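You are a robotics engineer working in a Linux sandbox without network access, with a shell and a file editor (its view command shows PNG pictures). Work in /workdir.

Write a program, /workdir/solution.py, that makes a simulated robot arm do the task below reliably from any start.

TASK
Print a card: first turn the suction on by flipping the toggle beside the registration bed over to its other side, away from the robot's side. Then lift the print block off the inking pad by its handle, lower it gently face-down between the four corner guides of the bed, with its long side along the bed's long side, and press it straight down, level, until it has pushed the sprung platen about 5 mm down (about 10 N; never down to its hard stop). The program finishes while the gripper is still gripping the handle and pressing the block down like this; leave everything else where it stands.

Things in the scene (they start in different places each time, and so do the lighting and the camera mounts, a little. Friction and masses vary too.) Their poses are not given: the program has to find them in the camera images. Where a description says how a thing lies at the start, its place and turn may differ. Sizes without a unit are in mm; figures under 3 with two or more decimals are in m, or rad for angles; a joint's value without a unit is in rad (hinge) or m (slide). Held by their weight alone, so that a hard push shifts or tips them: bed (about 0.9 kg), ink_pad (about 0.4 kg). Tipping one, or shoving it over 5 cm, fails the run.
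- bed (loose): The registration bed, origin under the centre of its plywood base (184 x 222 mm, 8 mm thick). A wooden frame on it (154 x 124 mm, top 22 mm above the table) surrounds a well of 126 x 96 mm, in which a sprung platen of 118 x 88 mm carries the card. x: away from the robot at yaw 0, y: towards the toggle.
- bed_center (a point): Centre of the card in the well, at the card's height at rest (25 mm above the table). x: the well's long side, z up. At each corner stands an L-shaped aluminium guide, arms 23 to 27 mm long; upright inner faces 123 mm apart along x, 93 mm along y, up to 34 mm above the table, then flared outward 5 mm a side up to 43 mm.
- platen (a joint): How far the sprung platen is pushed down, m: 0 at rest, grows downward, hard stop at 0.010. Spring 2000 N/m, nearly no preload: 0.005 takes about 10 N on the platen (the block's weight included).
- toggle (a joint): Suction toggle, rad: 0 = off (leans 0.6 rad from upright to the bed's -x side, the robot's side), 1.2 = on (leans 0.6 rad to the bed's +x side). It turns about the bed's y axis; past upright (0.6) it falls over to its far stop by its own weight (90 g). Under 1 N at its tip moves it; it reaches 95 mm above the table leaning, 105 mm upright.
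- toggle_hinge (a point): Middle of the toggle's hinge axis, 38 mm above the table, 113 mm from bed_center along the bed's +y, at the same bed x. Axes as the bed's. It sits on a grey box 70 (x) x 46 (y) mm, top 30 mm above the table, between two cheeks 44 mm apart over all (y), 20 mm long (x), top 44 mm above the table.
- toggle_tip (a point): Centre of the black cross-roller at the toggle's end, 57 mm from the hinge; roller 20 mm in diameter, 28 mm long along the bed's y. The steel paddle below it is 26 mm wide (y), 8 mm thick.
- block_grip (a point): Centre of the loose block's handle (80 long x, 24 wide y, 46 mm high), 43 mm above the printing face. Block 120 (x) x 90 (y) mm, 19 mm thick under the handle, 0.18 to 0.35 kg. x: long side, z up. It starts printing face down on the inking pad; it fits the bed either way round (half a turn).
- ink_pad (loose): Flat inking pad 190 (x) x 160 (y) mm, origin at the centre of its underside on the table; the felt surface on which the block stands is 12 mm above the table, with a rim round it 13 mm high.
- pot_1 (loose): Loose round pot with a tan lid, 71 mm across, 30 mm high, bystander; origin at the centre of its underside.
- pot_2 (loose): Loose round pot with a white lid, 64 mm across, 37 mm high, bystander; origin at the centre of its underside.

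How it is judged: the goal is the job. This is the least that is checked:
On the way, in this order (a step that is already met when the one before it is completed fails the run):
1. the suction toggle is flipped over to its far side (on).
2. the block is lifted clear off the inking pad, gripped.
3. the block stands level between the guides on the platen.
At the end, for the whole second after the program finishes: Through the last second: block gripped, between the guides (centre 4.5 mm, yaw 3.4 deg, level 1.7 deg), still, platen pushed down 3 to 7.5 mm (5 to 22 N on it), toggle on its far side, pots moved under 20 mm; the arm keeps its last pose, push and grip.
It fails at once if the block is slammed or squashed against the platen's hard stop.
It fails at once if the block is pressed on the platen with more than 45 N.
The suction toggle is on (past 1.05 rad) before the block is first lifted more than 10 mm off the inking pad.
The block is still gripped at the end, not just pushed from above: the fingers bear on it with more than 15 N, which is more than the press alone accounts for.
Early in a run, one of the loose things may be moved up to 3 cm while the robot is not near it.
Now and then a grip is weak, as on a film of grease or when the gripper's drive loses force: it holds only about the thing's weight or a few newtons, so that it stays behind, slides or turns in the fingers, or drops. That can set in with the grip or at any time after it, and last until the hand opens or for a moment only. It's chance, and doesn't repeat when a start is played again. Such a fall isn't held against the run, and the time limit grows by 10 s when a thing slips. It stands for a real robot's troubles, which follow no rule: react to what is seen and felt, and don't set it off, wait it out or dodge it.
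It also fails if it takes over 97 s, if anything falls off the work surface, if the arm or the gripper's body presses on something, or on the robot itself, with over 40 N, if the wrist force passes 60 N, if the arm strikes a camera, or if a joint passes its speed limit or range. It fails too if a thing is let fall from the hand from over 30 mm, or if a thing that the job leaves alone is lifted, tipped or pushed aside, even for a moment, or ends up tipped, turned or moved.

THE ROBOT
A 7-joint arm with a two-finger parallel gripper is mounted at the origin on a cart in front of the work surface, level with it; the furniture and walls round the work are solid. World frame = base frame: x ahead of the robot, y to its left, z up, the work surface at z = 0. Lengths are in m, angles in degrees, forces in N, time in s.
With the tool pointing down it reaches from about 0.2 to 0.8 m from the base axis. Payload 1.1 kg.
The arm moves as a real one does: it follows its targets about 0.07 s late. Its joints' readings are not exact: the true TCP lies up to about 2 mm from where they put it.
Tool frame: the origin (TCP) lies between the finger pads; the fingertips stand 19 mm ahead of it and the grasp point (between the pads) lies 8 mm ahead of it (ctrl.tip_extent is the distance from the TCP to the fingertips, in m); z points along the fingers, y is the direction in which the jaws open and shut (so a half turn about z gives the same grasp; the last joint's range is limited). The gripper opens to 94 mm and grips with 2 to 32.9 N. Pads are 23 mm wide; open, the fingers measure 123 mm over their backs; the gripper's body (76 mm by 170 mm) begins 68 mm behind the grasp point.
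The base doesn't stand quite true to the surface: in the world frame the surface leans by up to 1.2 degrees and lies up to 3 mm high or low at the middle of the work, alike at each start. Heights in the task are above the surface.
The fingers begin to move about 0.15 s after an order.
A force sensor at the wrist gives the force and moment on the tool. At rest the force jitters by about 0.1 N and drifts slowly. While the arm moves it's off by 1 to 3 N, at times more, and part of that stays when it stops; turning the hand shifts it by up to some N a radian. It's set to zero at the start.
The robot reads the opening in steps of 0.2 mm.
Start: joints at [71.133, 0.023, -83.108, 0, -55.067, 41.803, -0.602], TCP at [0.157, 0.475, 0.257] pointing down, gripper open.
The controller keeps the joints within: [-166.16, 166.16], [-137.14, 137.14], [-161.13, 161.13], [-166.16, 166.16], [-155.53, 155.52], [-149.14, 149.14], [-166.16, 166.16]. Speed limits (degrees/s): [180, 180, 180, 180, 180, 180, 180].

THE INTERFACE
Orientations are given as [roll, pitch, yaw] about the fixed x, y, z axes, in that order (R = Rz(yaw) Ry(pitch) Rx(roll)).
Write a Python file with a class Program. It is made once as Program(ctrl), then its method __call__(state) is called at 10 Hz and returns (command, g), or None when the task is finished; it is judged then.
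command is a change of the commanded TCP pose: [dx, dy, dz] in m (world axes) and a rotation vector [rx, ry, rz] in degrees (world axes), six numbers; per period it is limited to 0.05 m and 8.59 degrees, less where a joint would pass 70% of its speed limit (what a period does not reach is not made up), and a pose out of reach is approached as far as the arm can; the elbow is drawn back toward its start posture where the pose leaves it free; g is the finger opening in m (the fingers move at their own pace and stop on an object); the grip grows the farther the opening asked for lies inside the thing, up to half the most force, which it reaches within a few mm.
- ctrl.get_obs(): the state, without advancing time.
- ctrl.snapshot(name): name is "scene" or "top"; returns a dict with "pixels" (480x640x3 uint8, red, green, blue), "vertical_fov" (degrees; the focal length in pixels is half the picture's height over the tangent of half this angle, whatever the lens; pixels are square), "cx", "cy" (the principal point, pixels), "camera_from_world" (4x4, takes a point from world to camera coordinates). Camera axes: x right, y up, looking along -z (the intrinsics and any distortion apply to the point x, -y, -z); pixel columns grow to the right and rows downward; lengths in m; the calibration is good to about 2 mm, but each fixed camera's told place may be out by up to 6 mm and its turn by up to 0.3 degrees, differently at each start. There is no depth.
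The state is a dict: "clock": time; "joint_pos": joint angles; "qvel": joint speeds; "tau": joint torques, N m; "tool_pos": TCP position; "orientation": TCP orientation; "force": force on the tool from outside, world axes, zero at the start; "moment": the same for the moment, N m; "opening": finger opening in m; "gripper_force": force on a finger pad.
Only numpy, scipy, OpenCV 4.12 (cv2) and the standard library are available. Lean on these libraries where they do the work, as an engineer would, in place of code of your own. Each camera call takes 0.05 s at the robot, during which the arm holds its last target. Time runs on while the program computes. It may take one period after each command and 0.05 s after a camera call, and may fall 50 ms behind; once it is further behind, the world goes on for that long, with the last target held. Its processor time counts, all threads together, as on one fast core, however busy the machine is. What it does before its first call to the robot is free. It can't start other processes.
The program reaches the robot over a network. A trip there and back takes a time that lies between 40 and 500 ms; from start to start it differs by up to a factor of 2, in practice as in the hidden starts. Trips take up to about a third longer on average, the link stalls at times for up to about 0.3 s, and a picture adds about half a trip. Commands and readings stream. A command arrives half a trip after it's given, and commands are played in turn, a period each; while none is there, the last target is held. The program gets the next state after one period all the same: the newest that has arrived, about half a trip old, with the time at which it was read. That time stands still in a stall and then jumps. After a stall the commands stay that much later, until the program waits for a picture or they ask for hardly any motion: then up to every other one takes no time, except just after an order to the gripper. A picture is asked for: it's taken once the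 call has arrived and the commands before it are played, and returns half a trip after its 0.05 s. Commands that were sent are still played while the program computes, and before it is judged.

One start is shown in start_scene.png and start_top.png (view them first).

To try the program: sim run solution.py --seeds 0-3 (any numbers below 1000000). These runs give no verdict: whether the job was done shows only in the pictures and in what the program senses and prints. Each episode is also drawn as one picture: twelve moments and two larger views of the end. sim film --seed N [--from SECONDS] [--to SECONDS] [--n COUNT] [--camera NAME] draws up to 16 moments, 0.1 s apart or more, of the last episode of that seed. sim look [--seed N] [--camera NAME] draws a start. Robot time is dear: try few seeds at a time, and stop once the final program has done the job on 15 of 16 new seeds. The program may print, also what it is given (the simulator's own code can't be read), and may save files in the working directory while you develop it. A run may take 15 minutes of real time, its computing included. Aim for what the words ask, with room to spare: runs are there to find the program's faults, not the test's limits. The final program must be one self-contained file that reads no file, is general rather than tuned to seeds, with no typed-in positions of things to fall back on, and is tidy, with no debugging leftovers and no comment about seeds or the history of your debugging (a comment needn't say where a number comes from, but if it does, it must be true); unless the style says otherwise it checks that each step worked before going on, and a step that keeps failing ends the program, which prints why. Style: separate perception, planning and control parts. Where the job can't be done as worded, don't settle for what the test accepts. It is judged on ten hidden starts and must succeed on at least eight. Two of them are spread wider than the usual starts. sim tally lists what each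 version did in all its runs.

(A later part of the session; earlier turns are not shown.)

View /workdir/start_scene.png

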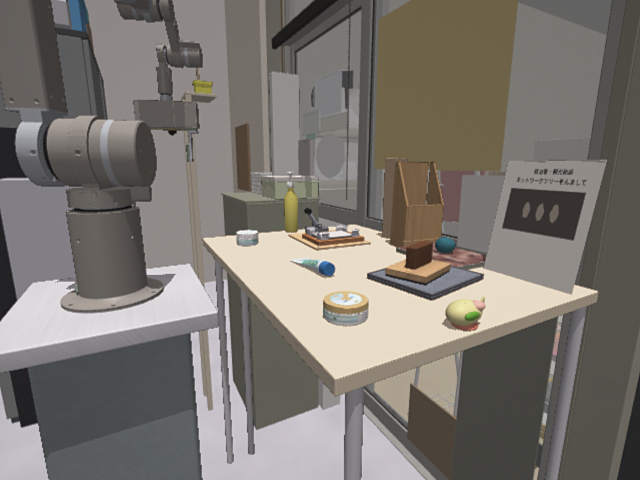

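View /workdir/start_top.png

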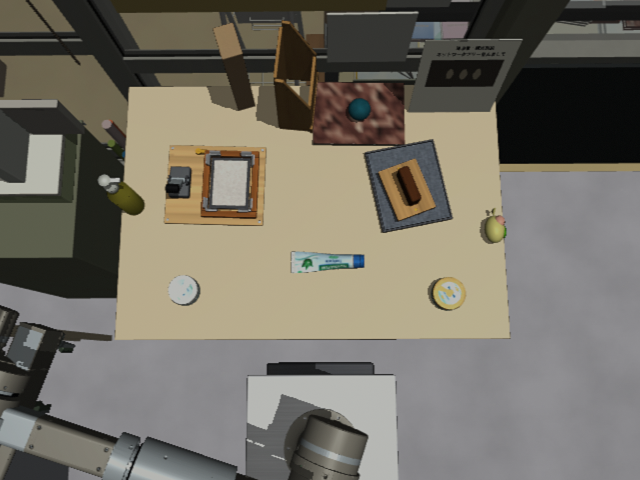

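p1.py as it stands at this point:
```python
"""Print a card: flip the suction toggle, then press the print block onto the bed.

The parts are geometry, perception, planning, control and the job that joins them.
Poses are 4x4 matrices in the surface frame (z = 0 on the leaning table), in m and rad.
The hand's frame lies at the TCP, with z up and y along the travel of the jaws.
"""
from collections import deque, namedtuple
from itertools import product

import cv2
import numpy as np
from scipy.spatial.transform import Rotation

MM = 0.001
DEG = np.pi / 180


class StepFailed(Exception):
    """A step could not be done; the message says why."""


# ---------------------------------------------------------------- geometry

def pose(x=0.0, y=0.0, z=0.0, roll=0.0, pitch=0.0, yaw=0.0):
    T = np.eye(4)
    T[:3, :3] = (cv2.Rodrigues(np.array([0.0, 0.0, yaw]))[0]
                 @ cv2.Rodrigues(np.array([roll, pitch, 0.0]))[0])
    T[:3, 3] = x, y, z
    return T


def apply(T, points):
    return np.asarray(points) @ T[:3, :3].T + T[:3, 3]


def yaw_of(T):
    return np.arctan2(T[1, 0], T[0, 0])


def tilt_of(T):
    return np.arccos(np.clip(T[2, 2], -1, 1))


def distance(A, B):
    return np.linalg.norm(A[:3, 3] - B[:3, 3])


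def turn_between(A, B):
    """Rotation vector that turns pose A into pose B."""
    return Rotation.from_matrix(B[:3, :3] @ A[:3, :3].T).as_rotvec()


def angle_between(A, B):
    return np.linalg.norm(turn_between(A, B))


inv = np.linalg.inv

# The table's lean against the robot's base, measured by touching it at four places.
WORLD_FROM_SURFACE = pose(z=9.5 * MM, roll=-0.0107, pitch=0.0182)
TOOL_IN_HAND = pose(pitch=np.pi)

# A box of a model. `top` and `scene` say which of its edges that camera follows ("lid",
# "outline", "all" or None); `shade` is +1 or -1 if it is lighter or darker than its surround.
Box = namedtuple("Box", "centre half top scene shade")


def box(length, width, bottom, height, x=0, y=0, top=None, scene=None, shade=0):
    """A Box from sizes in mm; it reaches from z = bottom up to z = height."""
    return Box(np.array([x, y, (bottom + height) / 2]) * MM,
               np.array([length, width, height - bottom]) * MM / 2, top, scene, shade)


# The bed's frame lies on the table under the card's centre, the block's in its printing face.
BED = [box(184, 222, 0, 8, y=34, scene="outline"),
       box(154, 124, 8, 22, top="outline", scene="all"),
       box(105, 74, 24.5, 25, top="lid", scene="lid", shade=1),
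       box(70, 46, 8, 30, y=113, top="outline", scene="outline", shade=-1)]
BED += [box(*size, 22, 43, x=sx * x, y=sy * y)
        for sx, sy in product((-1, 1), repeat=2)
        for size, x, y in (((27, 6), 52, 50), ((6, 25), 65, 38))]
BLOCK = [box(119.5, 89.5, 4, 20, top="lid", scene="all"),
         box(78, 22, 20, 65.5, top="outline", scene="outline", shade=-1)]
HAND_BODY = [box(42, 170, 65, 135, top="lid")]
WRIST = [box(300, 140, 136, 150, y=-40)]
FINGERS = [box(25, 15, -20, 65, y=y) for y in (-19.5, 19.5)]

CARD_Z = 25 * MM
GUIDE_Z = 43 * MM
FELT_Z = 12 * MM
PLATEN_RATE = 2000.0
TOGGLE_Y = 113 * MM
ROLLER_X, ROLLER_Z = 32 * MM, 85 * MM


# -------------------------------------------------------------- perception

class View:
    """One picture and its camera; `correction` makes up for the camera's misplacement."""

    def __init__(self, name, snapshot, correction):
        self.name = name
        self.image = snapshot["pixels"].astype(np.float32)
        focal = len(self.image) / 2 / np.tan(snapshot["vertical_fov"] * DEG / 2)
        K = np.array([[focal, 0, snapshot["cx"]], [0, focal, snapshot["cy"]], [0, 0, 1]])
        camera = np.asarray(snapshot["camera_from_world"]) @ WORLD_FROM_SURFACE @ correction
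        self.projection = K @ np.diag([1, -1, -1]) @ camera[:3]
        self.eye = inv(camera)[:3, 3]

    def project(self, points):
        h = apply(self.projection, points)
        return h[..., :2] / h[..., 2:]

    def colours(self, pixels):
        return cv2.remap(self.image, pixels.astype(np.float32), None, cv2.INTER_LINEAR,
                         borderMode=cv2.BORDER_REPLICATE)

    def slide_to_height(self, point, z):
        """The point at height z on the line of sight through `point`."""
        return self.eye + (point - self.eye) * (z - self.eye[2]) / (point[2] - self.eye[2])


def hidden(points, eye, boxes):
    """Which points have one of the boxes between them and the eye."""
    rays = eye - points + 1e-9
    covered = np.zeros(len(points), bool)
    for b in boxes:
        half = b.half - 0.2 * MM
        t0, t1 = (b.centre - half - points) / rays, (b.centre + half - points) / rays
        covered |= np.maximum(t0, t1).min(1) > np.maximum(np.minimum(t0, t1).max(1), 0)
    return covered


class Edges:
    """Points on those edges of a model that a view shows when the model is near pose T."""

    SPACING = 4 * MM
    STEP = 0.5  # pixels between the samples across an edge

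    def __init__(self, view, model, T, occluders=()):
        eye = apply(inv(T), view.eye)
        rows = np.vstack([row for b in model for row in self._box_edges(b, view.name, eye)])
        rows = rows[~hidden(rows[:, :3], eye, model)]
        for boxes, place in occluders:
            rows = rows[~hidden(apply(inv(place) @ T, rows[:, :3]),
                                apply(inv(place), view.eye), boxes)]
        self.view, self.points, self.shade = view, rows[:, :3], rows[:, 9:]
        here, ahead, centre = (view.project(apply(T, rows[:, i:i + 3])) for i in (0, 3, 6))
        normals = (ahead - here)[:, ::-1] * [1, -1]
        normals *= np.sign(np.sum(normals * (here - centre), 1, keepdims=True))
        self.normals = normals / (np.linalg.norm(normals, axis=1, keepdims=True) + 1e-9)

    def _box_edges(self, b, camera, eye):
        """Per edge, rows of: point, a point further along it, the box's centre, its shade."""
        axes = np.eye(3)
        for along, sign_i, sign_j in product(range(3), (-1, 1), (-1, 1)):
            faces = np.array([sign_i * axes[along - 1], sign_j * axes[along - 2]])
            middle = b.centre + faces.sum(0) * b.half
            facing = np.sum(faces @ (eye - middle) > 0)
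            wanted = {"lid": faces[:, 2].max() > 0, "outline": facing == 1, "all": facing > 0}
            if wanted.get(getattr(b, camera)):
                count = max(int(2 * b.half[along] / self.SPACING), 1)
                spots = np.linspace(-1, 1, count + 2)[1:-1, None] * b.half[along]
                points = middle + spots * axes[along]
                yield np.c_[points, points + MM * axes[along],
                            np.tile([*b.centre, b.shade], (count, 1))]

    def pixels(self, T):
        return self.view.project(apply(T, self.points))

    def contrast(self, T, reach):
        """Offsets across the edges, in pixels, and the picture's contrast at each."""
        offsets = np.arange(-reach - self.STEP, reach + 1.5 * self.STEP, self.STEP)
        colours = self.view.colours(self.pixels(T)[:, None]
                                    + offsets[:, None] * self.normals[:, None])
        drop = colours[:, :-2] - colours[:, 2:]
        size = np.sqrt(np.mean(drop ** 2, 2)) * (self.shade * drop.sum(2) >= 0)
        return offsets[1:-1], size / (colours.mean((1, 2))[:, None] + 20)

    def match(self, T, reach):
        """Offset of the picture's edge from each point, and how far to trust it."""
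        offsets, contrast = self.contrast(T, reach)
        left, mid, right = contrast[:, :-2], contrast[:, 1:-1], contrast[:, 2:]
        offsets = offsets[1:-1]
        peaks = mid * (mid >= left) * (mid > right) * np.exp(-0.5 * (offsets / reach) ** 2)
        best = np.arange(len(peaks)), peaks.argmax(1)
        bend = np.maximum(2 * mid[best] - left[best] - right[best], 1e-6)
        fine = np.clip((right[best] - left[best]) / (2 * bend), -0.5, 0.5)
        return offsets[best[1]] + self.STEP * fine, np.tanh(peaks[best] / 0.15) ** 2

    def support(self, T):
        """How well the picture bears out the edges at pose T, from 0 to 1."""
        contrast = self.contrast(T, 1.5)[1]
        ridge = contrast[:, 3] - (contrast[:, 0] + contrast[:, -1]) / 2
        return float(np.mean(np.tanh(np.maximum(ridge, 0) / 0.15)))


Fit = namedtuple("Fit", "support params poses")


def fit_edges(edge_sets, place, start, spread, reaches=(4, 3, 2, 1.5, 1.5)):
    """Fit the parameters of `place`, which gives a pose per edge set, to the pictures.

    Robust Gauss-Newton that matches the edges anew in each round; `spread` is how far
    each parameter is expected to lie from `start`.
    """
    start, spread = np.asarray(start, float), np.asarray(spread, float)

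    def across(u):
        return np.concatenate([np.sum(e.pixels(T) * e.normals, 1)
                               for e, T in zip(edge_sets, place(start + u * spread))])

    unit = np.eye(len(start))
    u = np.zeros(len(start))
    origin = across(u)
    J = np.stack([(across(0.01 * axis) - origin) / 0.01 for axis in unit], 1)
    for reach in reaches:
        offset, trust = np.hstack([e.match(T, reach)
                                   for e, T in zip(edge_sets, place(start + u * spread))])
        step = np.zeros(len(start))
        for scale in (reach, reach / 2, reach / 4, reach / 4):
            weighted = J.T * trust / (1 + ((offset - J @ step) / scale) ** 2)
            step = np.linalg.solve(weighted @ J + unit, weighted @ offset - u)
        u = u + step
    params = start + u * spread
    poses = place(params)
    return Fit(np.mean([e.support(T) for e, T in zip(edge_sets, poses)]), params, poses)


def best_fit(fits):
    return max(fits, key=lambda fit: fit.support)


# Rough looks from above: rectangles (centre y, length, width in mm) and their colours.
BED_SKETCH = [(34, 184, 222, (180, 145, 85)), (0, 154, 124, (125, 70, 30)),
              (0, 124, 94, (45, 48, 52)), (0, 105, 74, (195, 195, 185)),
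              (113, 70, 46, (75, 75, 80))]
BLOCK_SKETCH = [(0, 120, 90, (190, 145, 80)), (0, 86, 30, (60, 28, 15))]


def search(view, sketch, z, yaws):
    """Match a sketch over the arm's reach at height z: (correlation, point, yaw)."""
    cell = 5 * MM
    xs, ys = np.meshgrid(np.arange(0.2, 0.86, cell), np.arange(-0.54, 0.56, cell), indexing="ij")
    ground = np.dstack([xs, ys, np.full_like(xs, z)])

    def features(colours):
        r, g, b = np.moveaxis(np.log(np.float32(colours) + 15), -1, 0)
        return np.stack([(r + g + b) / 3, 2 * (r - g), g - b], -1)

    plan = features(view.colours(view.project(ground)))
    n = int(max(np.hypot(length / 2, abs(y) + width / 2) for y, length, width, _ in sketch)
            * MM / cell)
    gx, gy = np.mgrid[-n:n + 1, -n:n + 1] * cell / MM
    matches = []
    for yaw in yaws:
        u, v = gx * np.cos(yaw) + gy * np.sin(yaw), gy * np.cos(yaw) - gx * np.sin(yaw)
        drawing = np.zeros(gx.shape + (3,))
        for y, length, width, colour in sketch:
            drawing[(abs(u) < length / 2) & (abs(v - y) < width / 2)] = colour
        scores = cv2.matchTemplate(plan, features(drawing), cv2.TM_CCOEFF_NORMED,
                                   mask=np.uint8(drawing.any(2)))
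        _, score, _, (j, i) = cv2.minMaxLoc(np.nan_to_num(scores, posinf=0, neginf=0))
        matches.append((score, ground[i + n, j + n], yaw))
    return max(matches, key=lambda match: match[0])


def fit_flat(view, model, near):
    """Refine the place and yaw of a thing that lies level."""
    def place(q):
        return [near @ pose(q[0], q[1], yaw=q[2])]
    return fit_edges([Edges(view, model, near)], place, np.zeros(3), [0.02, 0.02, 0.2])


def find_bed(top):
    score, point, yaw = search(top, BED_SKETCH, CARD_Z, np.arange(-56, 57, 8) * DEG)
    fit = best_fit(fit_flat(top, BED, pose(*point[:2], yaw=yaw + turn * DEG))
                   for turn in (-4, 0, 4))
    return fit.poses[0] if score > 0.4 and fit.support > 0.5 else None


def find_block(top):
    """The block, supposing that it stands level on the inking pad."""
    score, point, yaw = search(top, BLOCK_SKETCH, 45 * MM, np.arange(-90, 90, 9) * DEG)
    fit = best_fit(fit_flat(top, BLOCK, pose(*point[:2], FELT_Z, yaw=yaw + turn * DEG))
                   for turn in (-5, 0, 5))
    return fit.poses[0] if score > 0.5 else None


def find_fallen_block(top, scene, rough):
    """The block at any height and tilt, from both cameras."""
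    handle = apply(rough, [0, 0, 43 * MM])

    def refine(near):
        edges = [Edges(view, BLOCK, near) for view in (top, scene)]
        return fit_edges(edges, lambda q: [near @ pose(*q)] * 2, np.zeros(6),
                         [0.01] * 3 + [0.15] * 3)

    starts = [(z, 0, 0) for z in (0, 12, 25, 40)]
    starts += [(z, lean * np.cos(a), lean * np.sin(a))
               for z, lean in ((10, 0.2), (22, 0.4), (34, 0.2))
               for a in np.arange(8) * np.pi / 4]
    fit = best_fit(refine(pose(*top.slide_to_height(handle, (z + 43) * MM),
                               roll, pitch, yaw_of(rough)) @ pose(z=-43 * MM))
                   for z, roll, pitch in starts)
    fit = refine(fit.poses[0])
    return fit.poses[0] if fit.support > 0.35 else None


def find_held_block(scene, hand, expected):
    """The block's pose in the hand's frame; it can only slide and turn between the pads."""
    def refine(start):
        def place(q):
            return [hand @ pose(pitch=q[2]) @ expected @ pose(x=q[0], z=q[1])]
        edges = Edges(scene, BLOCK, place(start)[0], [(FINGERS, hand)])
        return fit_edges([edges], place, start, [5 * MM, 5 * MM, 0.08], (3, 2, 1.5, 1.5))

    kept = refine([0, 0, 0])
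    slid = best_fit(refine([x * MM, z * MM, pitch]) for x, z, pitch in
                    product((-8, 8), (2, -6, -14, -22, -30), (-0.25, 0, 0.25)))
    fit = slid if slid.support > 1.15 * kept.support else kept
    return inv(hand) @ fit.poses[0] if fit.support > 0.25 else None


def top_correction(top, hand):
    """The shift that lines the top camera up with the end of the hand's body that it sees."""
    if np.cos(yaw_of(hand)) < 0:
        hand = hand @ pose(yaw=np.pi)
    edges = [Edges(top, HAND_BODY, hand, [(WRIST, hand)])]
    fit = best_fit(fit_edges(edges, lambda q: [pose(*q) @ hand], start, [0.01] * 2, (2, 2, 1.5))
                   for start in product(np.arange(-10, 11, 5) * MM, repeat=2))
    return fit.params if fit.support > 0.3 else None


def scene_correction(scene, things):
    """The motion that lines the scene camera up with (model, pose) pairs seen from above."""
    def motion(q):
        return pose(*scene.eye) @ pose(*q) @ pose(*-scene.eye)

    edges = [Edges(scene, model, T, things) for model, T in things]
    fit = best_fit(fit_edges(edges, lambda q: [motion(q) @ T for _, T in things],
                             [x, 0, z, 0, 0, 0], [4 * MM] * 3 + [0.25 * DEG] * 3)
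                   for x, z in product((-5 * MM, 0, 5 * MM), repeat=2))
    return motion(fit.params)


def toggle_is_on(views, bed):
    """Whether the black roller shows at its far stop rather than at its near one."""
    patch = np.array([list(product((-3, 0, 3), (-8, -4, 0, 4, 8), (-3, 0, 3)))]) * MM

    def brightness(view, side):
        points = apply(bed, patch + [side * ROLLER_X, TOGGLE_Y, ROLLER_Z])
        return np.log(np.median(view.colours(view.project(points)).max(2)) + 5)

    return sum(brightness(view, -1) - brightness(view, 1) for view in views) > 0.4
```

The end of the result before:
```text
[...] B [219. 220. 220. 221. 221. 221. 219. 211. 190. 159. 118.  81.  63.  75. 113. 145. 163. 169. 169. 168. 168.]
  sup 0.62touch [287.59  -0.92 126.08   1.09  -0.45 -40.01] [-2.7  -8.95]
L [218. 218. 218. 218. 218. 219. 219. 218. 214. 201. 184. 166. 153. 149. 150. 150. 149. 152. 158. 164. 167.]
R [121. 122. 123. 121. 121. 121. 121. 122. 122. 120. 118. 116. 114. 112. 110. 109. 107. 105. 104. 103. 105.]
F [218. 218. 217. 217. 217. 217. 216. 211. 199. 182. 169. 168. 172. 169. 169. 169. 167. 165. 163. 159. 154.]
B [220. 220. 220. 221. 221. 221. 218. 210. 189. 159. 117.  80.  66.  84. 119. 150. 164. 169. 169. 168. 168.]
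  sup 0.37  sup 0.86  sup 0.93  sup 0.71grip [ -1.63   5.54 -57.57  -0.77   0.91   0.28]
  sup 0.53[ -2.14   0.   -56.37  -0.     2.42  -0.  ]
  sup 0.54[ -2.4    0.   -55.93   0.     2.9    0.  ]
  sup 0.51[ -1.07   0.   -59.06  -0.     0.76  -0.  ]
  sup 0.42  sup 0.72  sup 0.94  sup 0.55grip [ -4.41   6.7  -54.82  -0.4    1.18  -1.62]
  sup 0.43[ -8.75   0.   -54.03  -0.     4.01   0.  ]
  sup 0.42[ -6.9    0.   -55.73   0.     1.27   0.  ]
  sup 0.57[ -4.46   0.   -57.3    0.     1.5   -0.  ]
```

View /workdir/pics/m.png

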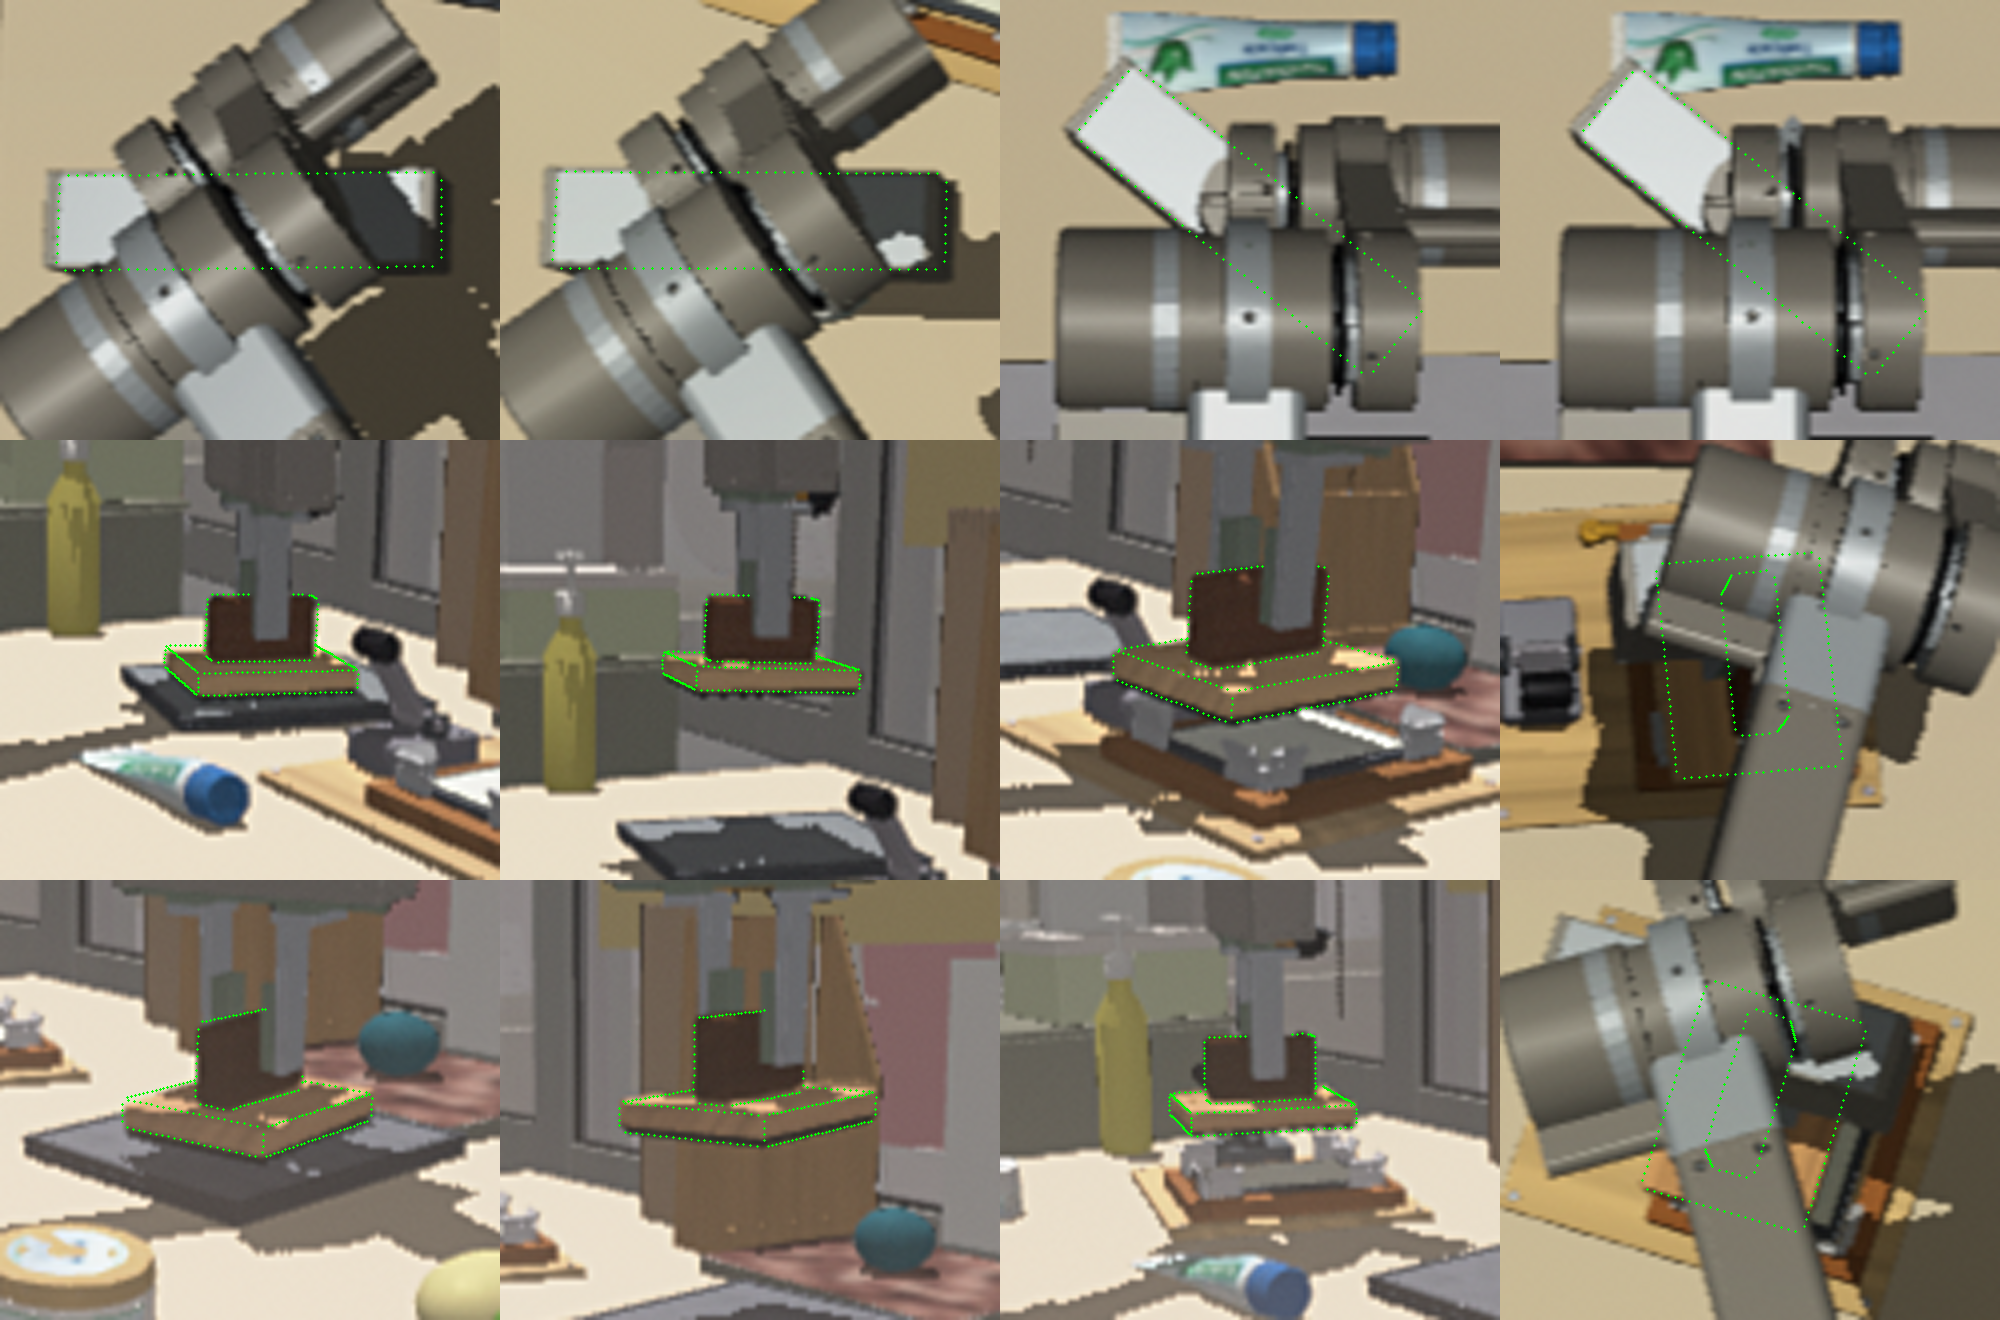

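```bash
cd /workdir; python3 - <<'E'
s=open('p1.py').read()
s=s.replace('''HAND_BODY = [box(42, 170, 65, 135, top="lid")]
WRIST = [box(300, 140, 136, 150, y=-40)]
''','''# The hand's chamfered body, and the part of it that the wrist hides at the lookout.
HAND_BODY = [box(43, 170, 65, 141, top="lid"), box(40, 159, 144, 145, top="lid", shade=1)]
WRIST = [box(96, 230, 146, 150, y=-85), box(200, 200, 146, 150, x=-102)]
''')
a=s.index('def find_held_block'); b=s.index('def scene_correction')
s=s[:a]+'''def find_held_block(scene, hand, expected):
    """The block's pose in the hand's frame; between the pads it can only slide and pitch."""
    def place(q):
        return [hand @ pose(pitch=q[3]) @ expected @ pose(*q[:3])]

    def refine(start):
        edges = Edges(scene, BLOCK, place(start)[0], [(FINGERS, hand)])
        return fit_edges([edges], place, start, [MM, 0.5 * MM, 3 * MM, 0.05], (3, 2, 1.5, 1.5))

    kept = refine([0, 0, 0, 0])
    slid = best_fit(refine([x * MM, 0, z * MM, pitch]) for x, z, pitch in
                    product((-8, 0, 8), (1, -7, -15, -23, -31), (-0.2, 0, 0.2)))
    fit = slid if slid.support > 1.15 * kept.support else kept
    return inv(hand) @ fit.poses[0] if fit.support > 0.25 else None


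def find_shifted(views, model, T):
    """The new pose of a level thing if it has been shifted from T, else None."""
    edges = [Edges(view, model, T) for view in views]

    def place(q):
        return [T @ pose(q[0], q[1], yaw=q[2])] * len(views)

    def refine(start):
        return fit_edges(edges, place, start, [5 * MM, 5 * MM, 0.1], (3, 2, 1.5, 1.5))

    steps = np.arange(-30, 31, 10) * MM
    kept = refine([0, 0, 0])
    fit = best_fit(refine([x, y, 0]) for x, y in product(steps, steps) if np.hypot(x, y) < 0.035)
    if fit.support < 1.15 * kept.support:
        fit = kept
    shifted = distance(fit.poses[0], T) > 3 * MM or abs(fit.params[2]) > 3 * DEG
    return fit.poses[0] if shifted else None


def top_correction(sightings):
    """The shift that lines the top camera up with the hand, from (view, hand pose) pairs."""
    edges = [Edges(view, HAND_BODY, hand, [(WRIST, pose(*hand[:3, 3]))])
             for view, hand in sightings]
    fit = best_fit(fit_edges(edges, lambda q: [pose(*q) @ hand for _, hand in sightings],
                             start, [0.01] * 2, (2, 1.5, 1.5))
                   for start in product(np.arange(-12, 13, 4) * MM, repeat=2))
    return pose(*fit.params) if fit.support > 0.2 else None


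'''+s[b:]
s=s.replace('''    """A step could not be done; the message says why."""
''','''    """A step did not work; the message says why."""


class GripFailed(StepFailed):
    """The block is still between the fingers, but they do not hold it firmly."""
''')
s+='''

class Perception:
    """Keeps the cameras lined up with the arm and knows where the things were last seen."""

    def __init__(self, ctrl):
        self.ctrl = ctrl
        self.corrections = {"top": pose(), "scene": pose()}
        self.sightings = deque(maxlen=3)
        self.bed = self.block = None
        self.suction_on = False
        self.block_on_pad = True

    def view(self, name):
        return View(name, self.ctrl.snapshot(name), self.corrections[name])

    def survey(self, hand):
        """Find everything, with the hand at rest at the lookout."""
        shots = {name: self.ctrl.snapshot(name) for name in ("scene", "top")}
        self.sightings.append((View("top", shots["top"], pose()), hand))
        self.corrections["top"] = self._seen(top_correction(self.sightings), "hand")
        top = View("top", shots["top"], self.corrections["top"])
        self.bed = self._seen(find_bed(top), "bed")
        self.block = self._seen(find_block(top), "block")
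        if self.block_on_pad:
            self.corrections["scene"] = scene_correction(
                View("scene", shots["scene"], pose()), [(BED, self.bed), (BLOCK, self.block)])
        scene = View("scene", shots["scene"], self.corrections["scene"])
        if not self.block_on_pad:
            self.block = self._seen(find_fallen_block(top, scene, self.block), "upright block")
        self.suction_on = toggle_is_on([top, scene], self.bed)

    def check_bed(self):
        """Follow the bed if it has been shifted; tells whether it has."""
        shifted = find_shifted([self.view("top")], BED, self.bed)
        if shifted is not None:
            self.bed = shifted
        return shifted is not None

    def block_shifted(self):
        shifted = find_shifted([self.view("scene")], BLOCK, self.block)
        return shifted is not None and distance(shifted, self.block) > 7 * MM

    def held_block(self, hand, expected):
        seen = find_held_block(self.view("scene"), hand, expected)
        return expected if seen is None else seen

    @staticmethod
    def _seen(result, what):
        if result is None:
            raise StepFailed(f"the {what} was not found in the pictures")
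        return result


# ---------------------------------------------------------------- planning

TRAVEL_Z = 140 * MM  # of the TCP: the fingertips clear the toggle and the handle
CARRY_Z = 80 * MM  # of the printing face: it clears the guides even if the block has slid
ENTRY_Z = GUIDE_Z + 6 * MM
GRASP = pose(z=47 * MM)  # hand in the block's frame: fingertips 8 mm above the plate
LOOKOUT_X = 0.25
TOGGLE_LOOKOUT_YAW, BLOCK_LOOKOUT_YAW = 110 * DEG, -30 * DEG


def plan_lookout(yaw):
    """A pose near the base, where the top camera sees the work and one end of the hand."""
    return pose(LOOKOUT_X, 0, TRAVEL_Z, yaw=yaw)


def plan_flip(bed, tip_extent):
    """Poses above the toggle, through the stroke, and above it again.

    The back of a finger pushes the roller past upright, rising with it so as not to rub.
    The hand's long side then lies along the stroke, away from what stands beside the bed.
    """
    finger_back = 15 * MM

    def at(x, z):
        return bed @ pose(x * MM - finger_back, TOGGLE_Y, z, yaw=np.pi / 2)

    stroke = [at(x, z * MM + tip_extent) for x, z in ((-68, 60), (-14, 80), (6, 82))]
    return at(-80, TRAVEL_Z), stroke, at(-10, TRAVEL_Z)


def plan_grasp(block):
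    """Poses of the hand above the handle and round it."""
    if np.cos(yaw_of(block)) < 0:
        block = block @ pose(yaw=np.pi)
    grasp = block @ GRASP
    return grasp @ pose(z=max(TRAVEL_Z - grasp[2, 3], 60 * MM)), grasp


def plan_lift(block):
    x, y, z = block[:3, 3]
    return pose(x, y, max(CARRY_Z, z + 45 * MM), yaw=yaw_of(block))


def plan_carry(block, bed):
    """Poses of the block on its way to above the bed, passing the toggle on the robot's side."""
    y = (inv(bed) @ block)[1, 3]
    clearance = 85 * MM
    points = [(0, 0)]
    if y > TOGGLE_Y - clearance:
        points = [(-clearance, min(y, TOGGLE_Y + clearance)),
                  (-clearance, TOGGLE_Y - clearance)] + points
    return [bed @ pose(*point, CARRY_Z) for point in points]


def has_slipped(seen, expected):
    return abs(seen[2, 3] - expected[2, 3]) > 4.5 * MM or angle_between(seen, expected) > 3.5 * DEG


def revise_grip(seen, expected):
    """The block's pose in the hand to plan with; small changes of height and tilt are noise."""
    if has_slipped(seen, expected):
        return seen
    return pose(*(seen - expected)[:2, 3]) @ expected


# ----------------------------------------------------------------- control

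class Arm:
    """Moves the hand. Its motions are generators that yield one command per period."""

    PERIOD = 0.1
    TURN_RATE = 65 * DEG
    KNOCK_FORCE = 14.0
    SENSOR = np.array([0, 0, 0.2])  # where the moment is taken, in the hand's frame

    def __init__(self, state):
        self.states = deque([state], maxlen=5)
        self.target = self.hand
        self.jaws = state["opening"]

    def update(self, state):
        if state["clock"] > self.clock:
            self.states.append(state)

    @property
    def clock(self):
        return self.states[-1]["clock"]

    @property
    def hand(self):
        state = self.states[-1]
        tool = pose(*state["tool_pos"])
        tool[:3, :3] = Rotation.from_euler("xyz", state["orientation"], degrees=True).as_matrix()
        return inv(WORLD_FROM_SURFACE) @ tool @ inv(TOOL_IN_HAND)

    def wrench(self, count):
        """Force and moment as two rows, averaged over the last readings."""
        rows = [(state["force"], state["moment"]) for state in self.states][-count:]
        return np.mean(rows, 0) @ WORLD_FROM_SURFACE[:3, :3]

    def has_handle(self):
        return 19 * MM < self.states[-1]["opening"] < 29 * MM

    def grips_firmly(self):
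        return self.has_handle() and self.states[-1]["gripper_force"] > 12

    def step(self, target):
        to_world = WORLD_FROM_SURFACE[:3, :3]
        command = np.r_[to_world @ (target - self.target)[:3, 3],
                        to_world @ turn_between(self.target, target) / DEG]
        self.target = target
        return command, self.jaws

    def wait(self, periods):
        for _ in range(periods):
            yield self.step(self.target)

    def move(self, goal, speed=0.22, guarded=True, carrying=False):
        """Go straight to `goal` at the given mean speed; stop at a knock or a lost block."""
        start, force = self.target, self.wrench(3)[0]
        turn = turn_between(start, goal)
        length = distance(start, goal)
        duration = max(length / speed, np.linalg.norm(turn) / self.TURN_RATE,
                       3 * np.sqrt(length), 0.3)
        for t in np.linspace(0, 1, int(np.ceil(duration / self.PERIOD)) + 1)[1:]:
            if guarded and np.linalg.norm(self.wrench(2)[0] - force) > self.KNOCK_FORCE:
                yield from self.move(self.hand, 0.4, guarded=False)
                raise StepFailed("the hand met an obstacle")
            if carrying and not self.has_handle():
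                raise StepFailed("the block slipped out of the fingers")
            share = t * t * (3 - 2 * t)
            target = start + share * (goal - start)
            target[:3, :3] = Rotation.from_rotvec(share * turn).as_matrix() @ start[:3, :3]
            yield self.step(target)

    def settle(self):
        """Wait until the readings show the hand at rest at its target."""
        for _ in range(25):
            yield from self.wait(1)
            recent = [state["tool_pos"] for state in self.states][-2:]
            if (distance(self.hand, self.target) < 4.5 * MM and np.ptp(recent, 0).max() < 0.6 * MM
                    and angle_between(self.hand, self.target) < DEG):
                return
        self.target = self.hand
        raise StepFailed("the hand did not reach its target")

    def go(self, goal, **options):
        yield from self.move(goal, **options)
        yield from self.settle()

    def open(self):
        self.jaws = 60 * MM
        for _ in range(20):
            if self.states[-1]["opening"] > self.jaws - 5 * MM:
                return
            yield from self.wait(1)

    def grip(self):
        self.jaws = 0.0
        for _ in range(18):
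            yield from self.wait(1)
            if self.grips_firmly():
                yield from self.wait(2)
                return
        raise StepFailed("the fingers did not close firmly on the handle")


def beyond(values, limits):
    """By how much each value lies outside +-limit."""
    return values - np.clip(values, np.negative(limits), limits)


class Press:
    """Force control that feeds the hanging block between the guides and presses it down."""

    FORCE = 10.0
    TOUCH_FORCE = 3.5  # the most that is pushed while the block is above the platen
    FEED = 0.4 * MM  # per period
    LEVEL_ZONE = np.array([25, 20]) * MM  # where the centre of pressure lies on a level block
    TILT_LIMIT = np.array([1.2, 4.0]) * DEG

    def __init__(self, arm, bed):
        self.arm, self.bed = arm, bed
        self.tare = arm.wrench(5)  # with the block hanging, so the load is the platen's force
        self.shift, self.tilt = np.zeros(2), np.zeros(2)

    def block_pose(self, z):
        return self.bed @ pose(*self.shift, z, *self.tilt)

    def load(self, grip):
        """The force on the block and its centre of pressure on the face, in the bed's axes."""
        force, moment = (self.arm.wrench(2) - self.tare) @ self.bed[:3, :3]
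        lever = (inv(self.bed) @ self.arm.hand)[:3, :3] @ (grip[:3, 3] - Arm.SENSOR)
        moment = moment - np.cross(lever, force)
        return force, np.array([-moment[1], moment[0]]) / max(force[2], 1.0)

    def height(self, grip):
        return (self.arm.hand @ grip)[2, 3]

    def advance(self, grip, down):
        """Command one step; while the link stalls, hold until there is a new reading."""
        clock = self.arm.clock
        yield self.arm.step(self.block_pose((self.arm.target @ grip)[2, 3] - down) @ inv(grip))
        while self.arm.clock == clock:
            yield from self.arm.wait(1)
        if not self.arm.has_handle():
            raise StepFailed("the block slipped out of the fingers")

    def insert(self, grip):
        """Down to just above the card, giving way sideways to the flared guides."""
        lowest, since = self.height(grip), self.arm.clock
        while (height := self.height(grip)) > CARD_Z + 5 * MM:
            if height < lowest - MM:
                lowest, since = height, self.arm.clock
            if self.arm.clock - since > 4.0:
                raise StepFailed("the block did not go down between the guides")
            force, centre = self.load(grip)
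            sideways = beyond(force[:2], 0.9)
            if force[2] > 2 and not sideways.any() and height > GUIDE_Z - 4 * MM:
                sideways = -2 * np.sign(beyond(centre, self.LEVEL_ZONE))  # off a guide's top
            self.shift += np.clip(0.12 * sideways, -0.3, 0.3) * MM
            yield from self.advance(
                grip, self.FEED * np.clip(1.25 * (1 - force[2] / self.TOUCH_FORCE), -0.5, 1))

    def press(self, grip):
        """Bring the platen's force to FORCE with the block flat on it, and hold it steady."""
        start, steady, card = self.arm.clock, 0, CARD_Z - 3 * MM
        while steady < 7:
            force, centre = self.load(grip)
            # The card's height at rest, as height and force imply it, sinks if the fingers slide.
            implied = self.height(grip) + force[2] / PLATEN_RATE
            if force[2] > 3:
                card = max(card, implied)
            if implied < card - 3.5 * MM or not self.arm.grips_firmly():
                raise GripFailed("the grip gave way while pressing")
            if self.arm.clock - start > 14:
                raise StepFailed("the press did not become steady and level")
            off_centre = beyond(centre, self.LEVEL_ZONE) * (force[2] > 4)
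            turn = np.clip(off_centre[::-1] * [1, -1] / (20 * MM), -1, 1) * 0.07 * DEG
            self.tilt = np.clip(self.tilt + turn, -self.TILT_LIMIT, self.TILT_LIMIT)
            self.shift += np.clip(0.04 * beyond(force[:2], 0.9), -0.2, 0.2) * MM
            lack = self.FORCE - force[2]
            steady = steady + 1 if abs(lack) < 1.2 and abs(off_centre).max() < 12 * MM else 0
            yield from self.advance(grip, np.clip(0.06 * MM * lack, -self.FEED, self.FEED))
        if abs(implied - CARD_Z) > 6 * MM:
            raise StepFailed("the block bears on something other than the platen")


# --------------------------------------------------------------------- job

class Program:
    MAX_FAILURES = 5

    def __init__(self, ctrl):
        self.tip_extent = ctrl.tip_extent
        self.eyes = Perception(ctrl)
        self.arm = Arm(ctrl.get_obs())
        self.job = self.print_card()

    def __call__(self, state):
        self.arm.update(state)
        return next(self.job, None)

    def print_card(self):
        """Do the job; after a failed step, back off, look again and go on from what is seen."""
        for _ in range(self.MAX_FAILURES):
            try:
                yield from self.survey(
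                    BLOCK_LOOKOUT_YAW if self.eyes.suction_on else TOGGLE_LOOKOUT_YAW)
                if not self.eyes.suction_on:
                    yield from self.flip_toggle()
                yield from self.pick_block()
                grip = yield from self.carry_block()
                yield from self.press_block(grip)
                print("Done: the suction is on and the block is pressed onto the card.")
                return
            except StepFailed as failure:
                reason = failure
                print(f"At {self.arm.clock:.1f} s: {reason}.")
                yield from self.back_off()
        print(f"Giving up after {self.MAX_FAILURES} failed steps; the last: {reason}.")

    def survey(self, yaw):
        yield from self.arm.go(plan_lookout(yaw))
        self.eyes.survey(self.arm.hand)

    def flip_toggle(self):
        above, stroke, clear = plan_flip(self.eyes.bed, self.tip_extent)
        self.arm.jaws = 1 * MM
        yield from self.arm.move(above)
        if self.eyes.check_bed():
            raise StepFailed("the bed has been shifted")
        yield from self.arm.move(stroke[0], speed=0.1)
        for goal in stroke[1:]:
            yield from self.arm.move(goal, speed=0.04)
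        yield from self.arm.move(clear)
        yield from self.survey(BLOCK_LOOKOUT_YAW)
        if not self.eyes.suction_on:
            raise StepFailed("the toggle did not flip over")

    def pick_block(self):
        above, grasp = plan_grasp(self.eyes.block)
        self.arm.jaws = 60 * MM
        yield from self.arm.move(above)
        if self.eyes.block_shifted():
            raise StepFailed("the block has been shifted")
        yield from self.arm.go(grasp, speed=0.06)
        self.eyes.block_on_pad = False
        yield from self.arm.grip()
        grip = inv(GRASP)
        yield from self.arm.go(plan_lift(grasp @ grip) @ GRASP, speed=0.06, carrying=True)
        seen = self.eyes.held_block(self.arm.hand, grip)
        yield from self.arm.wait(1)
        if not self.arm.has_handle():
            raise StepFailed("the block stayed behind")
        if has_slipped(seen, grip) or not self.arm.grips_firmly():
            sag = max(grip[2, 3] - seen[2, 3], 0)
            yield from self.arm.go(pose(z=sag + 3 * MM) @ grasp, speed=0.05)
            yield from self.arm.open()
            raise GripFailed("the block slipped as it was lifted")

    def carry_block(self):
        """Bring the block to just above the guides; returns its pose in the hand."""
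        self.eyes.check_bed()
        grip = inv(GRASP)
        for goal in plan_carry(self.arm.target @ grip, self.eyes.bed):
            yield from self.arm.move(goal @ GRASP, speed=0.15, carrying=True)
        yield from self.arm.settle()
        for _ in range(2):
            grip = revise_grip(self.eyes.held_block(self.arm.hand, grip), grip)
            entry = self.eyes.bed @ pose(z=ENTRY_Z)
            yield from self.arm.go(entry @ inv(grip), speed=0.03, carrying=True)
        return grip

    def press_block(self, grip):
        yield from self.arm.wait(6)
        press = Press(self.arm, self.eyes.bed)
        yield from press.insert(grip)
        try:
            yield from press.press(grip)
        except GripFailed as failure:
            print(f"At {self.arm.clock:.1f} s: {failure}; gripping anew.")
            yield from self.arm.open()
            grip = pose(*grip[:2, 3]) @ inv(GRASP)
            press.tilt = np.zeros(2)
            yield from self.arm.go(press.block_pose(CARD_Z - MM) @ inv(grip), speed=0.03)
            yield from self.arm.grip()
            yield from press.press(grip)

    def back_off(self):
        """Set the block down if it is still held, let go and rise clear of everything."""
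        arm = self.arm
        yield from arm.wait(5)
        if arm.has_handle():
            hanging = min(arm.wrench(3)[0, 2], 0)
            while (arm.has_handle() and arm.wrench(1)[0, 2] < hanging + 2.5
                   and (arm.target @ inv(GRASP))[2, 3] > CARD_Z):
                yield arm.step(pose(z=-0.7 * MM) @ arm.target)
            yield from arm.open()
        rise = max(TRAVEL_Z - arm.target[2, 3], 0)
        yield from arm.move(arm.target @ pose(z=rise), speed=0.1, guarded=False)
'''
open('solution.py','w').write(s)
E
cat > devtail.py <<'E'

import pickle as _pk
_L=dict(log=[],pics=[],ev=[])
def _d6(T): return None if T is None else np.r_[T[:3,3]*1e3,Rotation.from_matrix(T[:3,:3]).as_euler('xyz',degrees=True)].round(1).tolist()
_bf=best_fit; _sup=[0]
def best_fit(f):
    r=_bf(f); _sup[0]=r.support; return r
def _wrap(n):
    f=globals()[n]
    def g(*a):
        r=f(*a); _L['ev'].append((_P.arm.clock,n,r))
        if VERB: print('%.1f'%_P.arm.clock,n,_d6(r),'%.2f'%_sup[0])
        return r
    globals()[n]=g
for _n in 'top_correction find_bed find_block find_fallen_block find_held_block find_shifted'.split(): _wrap(_n)
class _C:
    def __init__(s,c): s.c=c; s.tip_extent=c.tip_extent; s.get_obs=c.get_obs
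    def snapshot(s,n):
        r=s.c.snapshot(n); _L['pics'].append(dict(name=n,snap=r,hand=_P.arm.hand,target=_P.arm.target,t=_P.arm.clock,bed=_P.eyes.bed,block=_P.eyes.block,corr=dict(_P.eyes.corrections))); return r
_Press=Press
class Press(_Press):
    def advance(s,grip,down):
        f,c=s.load(grip); _L.setdefault('press',[]).append(np.r_[s.arm.clock,s.height(grip)*1e3,f,c*1e3,s.shift*1e3,s.tilt/DEG,(inv(s.bed)@s.arm.hand)[:2,3]*1e3,s.arm.states[-1]['gripper_force']])
        yield from super().advance(grip,down)
    def insert(s,grip):
        if PROBE: _P.eyes.view('top')
        yield from super().insert(grip)
        print('inserted %.1f'%s.arm.clock,'shift',(s.shift*1e3).round(1),'maxF',np.abs(np.array(_L['press'])[:,2:5]).max(0).round(1))
        if PROBE:
            a=s.arm; T0=pose(z=.001)@a.target; res=[]
            for ax in (0,1):
                for sg in (1,-1):
                    d=np.zeros(3); d[ax]=sg*.0003
                    for i in range(40):
                        if s.load(grip)[0][ax]*sg<-1.5: break
                        yield a.step(a.target@pose(*d))
                    res.append((inv(s.bed)@a.hand)[ax,3]*1e3)
                    yield from a.move(T0); yield from a.wait(3)
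            print('probe',np.round(res,1),'true grip xy',-np.reshape(res,(2,2)).mean(1).round(1),'used',(grip[:2,3]*1e3).round(1))
    def press(s,grip):
        yield from super().press(grip)
        print('end t,h,F,cop,shift,tilt,xy,grip',_L['press'][-1].round(1).tolist())
_Prog=Program
class Program(_Prog):
    def __init__(s,c):
        global _P; _P=s; super().__init__(_C(c))
    def __call__(s,st):
        r=super().__call__(st); _L['log'].append(dict(st,target=s.arm.target))
        if r is None:
            import glob
            im=[p for p in _L['pics'] if p['name']=='top'][0]['snap']['pixels'][:90,:,::-1].astype(int)
            k=min(glob.glob('/workdir/data/look_top_*.png'),key=lambda f:np.abs(cv2.imread(f)[:90]-im).mean()).split('_')[-1][:-4]
            _pk.dump(_L,open('/workdir/data/run_%s.pkl'%k,'wb'))
        return r
E
cat > mk.sh <<'E'
#!/bin/bash
# mk.sh PROBE VERB [extra]
(cat solution.py; echo "PROBE=$1; VERB=$2"; cat devtail.py $3) > dev.py
E
chmod +x mk.sh; ./mk.sh 1 1; sim run dev.py --seeds 0-1
```

```text
seed 0: ran (55.77 s, 2.12 s of it while the program computed)
  peaks (forces smoothed over 0.04 s; joint_speed as a share of its limit): {'wrist_N': 8.81, 'joint_speed': 0.45}
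  printed:
    2.9 top_correction [4.5, -1.2, 0.0, 0.0, 0.0, 0.0] 0.45
    2.9 find_bed [525.8, 168.2, 0.0, 0.0, 0.0, -16.9] 0.72
    2.9 find_block [570.1, -127.2, 12.0, 0.0, 0.0, 14.3] 0.94
    6.3 find_shifted [528.7, 151.2, 0.0, 0.0, 0.0, -16.8] 0.72
    At 6.3 s: the bed has been shifted.
    10.2 top_correction [4.3, -1.2, 0.0, 0.0, 0.0, 0.0] 0.44
    10.2 find_bed [528.8, 151.1, 0.0, 0.0, 0.0, -16.8] 0.72
    10.2 find_block [570.3, -127.3, 12.0, 0.0, 0.0, 14.4] 0.94
    13.6 find_shifted None 0.69
    20.1 top_correction [3.4, 0.2, 0.0, 0.0, 0.0, 0.0] 0.44
    20.1 find_bed [530.7, 149.1, 0.0, 0.0, 0.0, -18.0] 0.73
    20.1 find_block [571.2, -128.7, 12.0, 0.0, 0.0, 14.4] 0.94
    23.5 find_shifted [575.3, -124.5, 12.0, 0.0, 0.0, 15.0] 0.43
    28.5 find_held_block [-1.1, -0.2, -46.4, 0.0, 2.2, -0.0] 0.40
    29.3 find_shifted None 0.73
    32.4 find_held_block [1.9, -0.1, -48.8, -0.0, -0.5, 0.0] 0.52
    34.5 find_held_block [2.2, -0.1, -49.1, -0.0, 0.1, -0.0] 0.62
    inserted 41.9 shift [0. 0.] maxF [0.6 0.5 0.4]
    probe [-0.6 -2.7  2.9  1.7] true grip xy [ 1.6 -2.3] used [ 2.2 -0.1]
    At 49.8 s: the grip gave way while pressing; gripping anew.
    end t,h,F,cop,shift,tilt,xy,grip [54.0, 20.9, -2.2, -1.8, 10.1, 0.0, -5.6, -0.8, 0.3, 0.0, -0.0, -1.9, 1.5, 16.5]
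    Done: the suction is on and the block is pressed onto the card.
seed 1: ran (41.73 s, 2.47 s of it while the program computed)
  peaks (forces smoothed over 0.04 s; joint_speed as a share of its limit): {'wrist_N': 4.65, 'joint_speed': 0.56}
  printed:
    2.8 top_correction [-3.5, 5.2, 0.0, 0.0, 0.0, 0.0] 0.44
    2.8 find_bed [480.5, -235.1, 0.0, 0.0, 0.0, 15.3] 0.79
    2.8 find_block [583.1, 230.8, 12.0, 0.0, 0.0, -5.2] 0.93
    5.8 find_shifted [503.7, -245.3, 0.0, 0.0, 0.0, 15.7] 0.56
    At 5.8 s: the bed has been shifted.
    8.9 top_correction [-3.9, 5.4, 0.0, 0.0, 0.0, 0.0] 0.44
    8.9 find_bed [504.0, -245.2, 0.0, 0.0, 0.0, 15.4] 0.77
    8.9 find_block [583.4, 230.6, 12.0, 0.0, 0.0, -5.2] 0.93
    11.9 find_shifted None 0.44
    At 20.6 s: the hand did not reach its target.
    At 26.1 s: the hand did not reach its target.
    27.6 top_correction [-3.7, 5.1, 0.0, 0.0, 0.0, 0.0] 0.43
    27.6 find_bed [504.7, -245.1, 0.0, 0.0, 0.0, 14.7] 0.75
    27.6 find_block [583.2, 230.9, 12.0, 0.0, 0.0, -5.2] 0.93
    31.2 find_shifted [587.1, 237.5, 12.0, 0.0, 0.0, -5.3] 0.56
    At 31.2 s: the block has been shifted.
    35.1 top_correction [-4.1, 5.4, 0.0, 0.0, 0.0, 0.0] 0.45
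    35.1 find_bed [505.1, -245.3, 0.0, 0.0, 0.0, 14.7] 0.75
    35.1 find_block [583.6, 230.7, 12.0, 0.0, 0.0, -5.2] 0.93
    38.7 find_shifted [587.7, 237.5, 12.0, 0.0, 0.0, -5.2] 0.56
    At 38.7 s: the block has been shifted.
    Giving up after 5 failed steps; the last: the block has been shifted.
seed 0 drawn, picture: /workdir/pics/film_12_0.png
seed 1 drawn, picture: /workdir/pics/film_12_1.png
2 run
```

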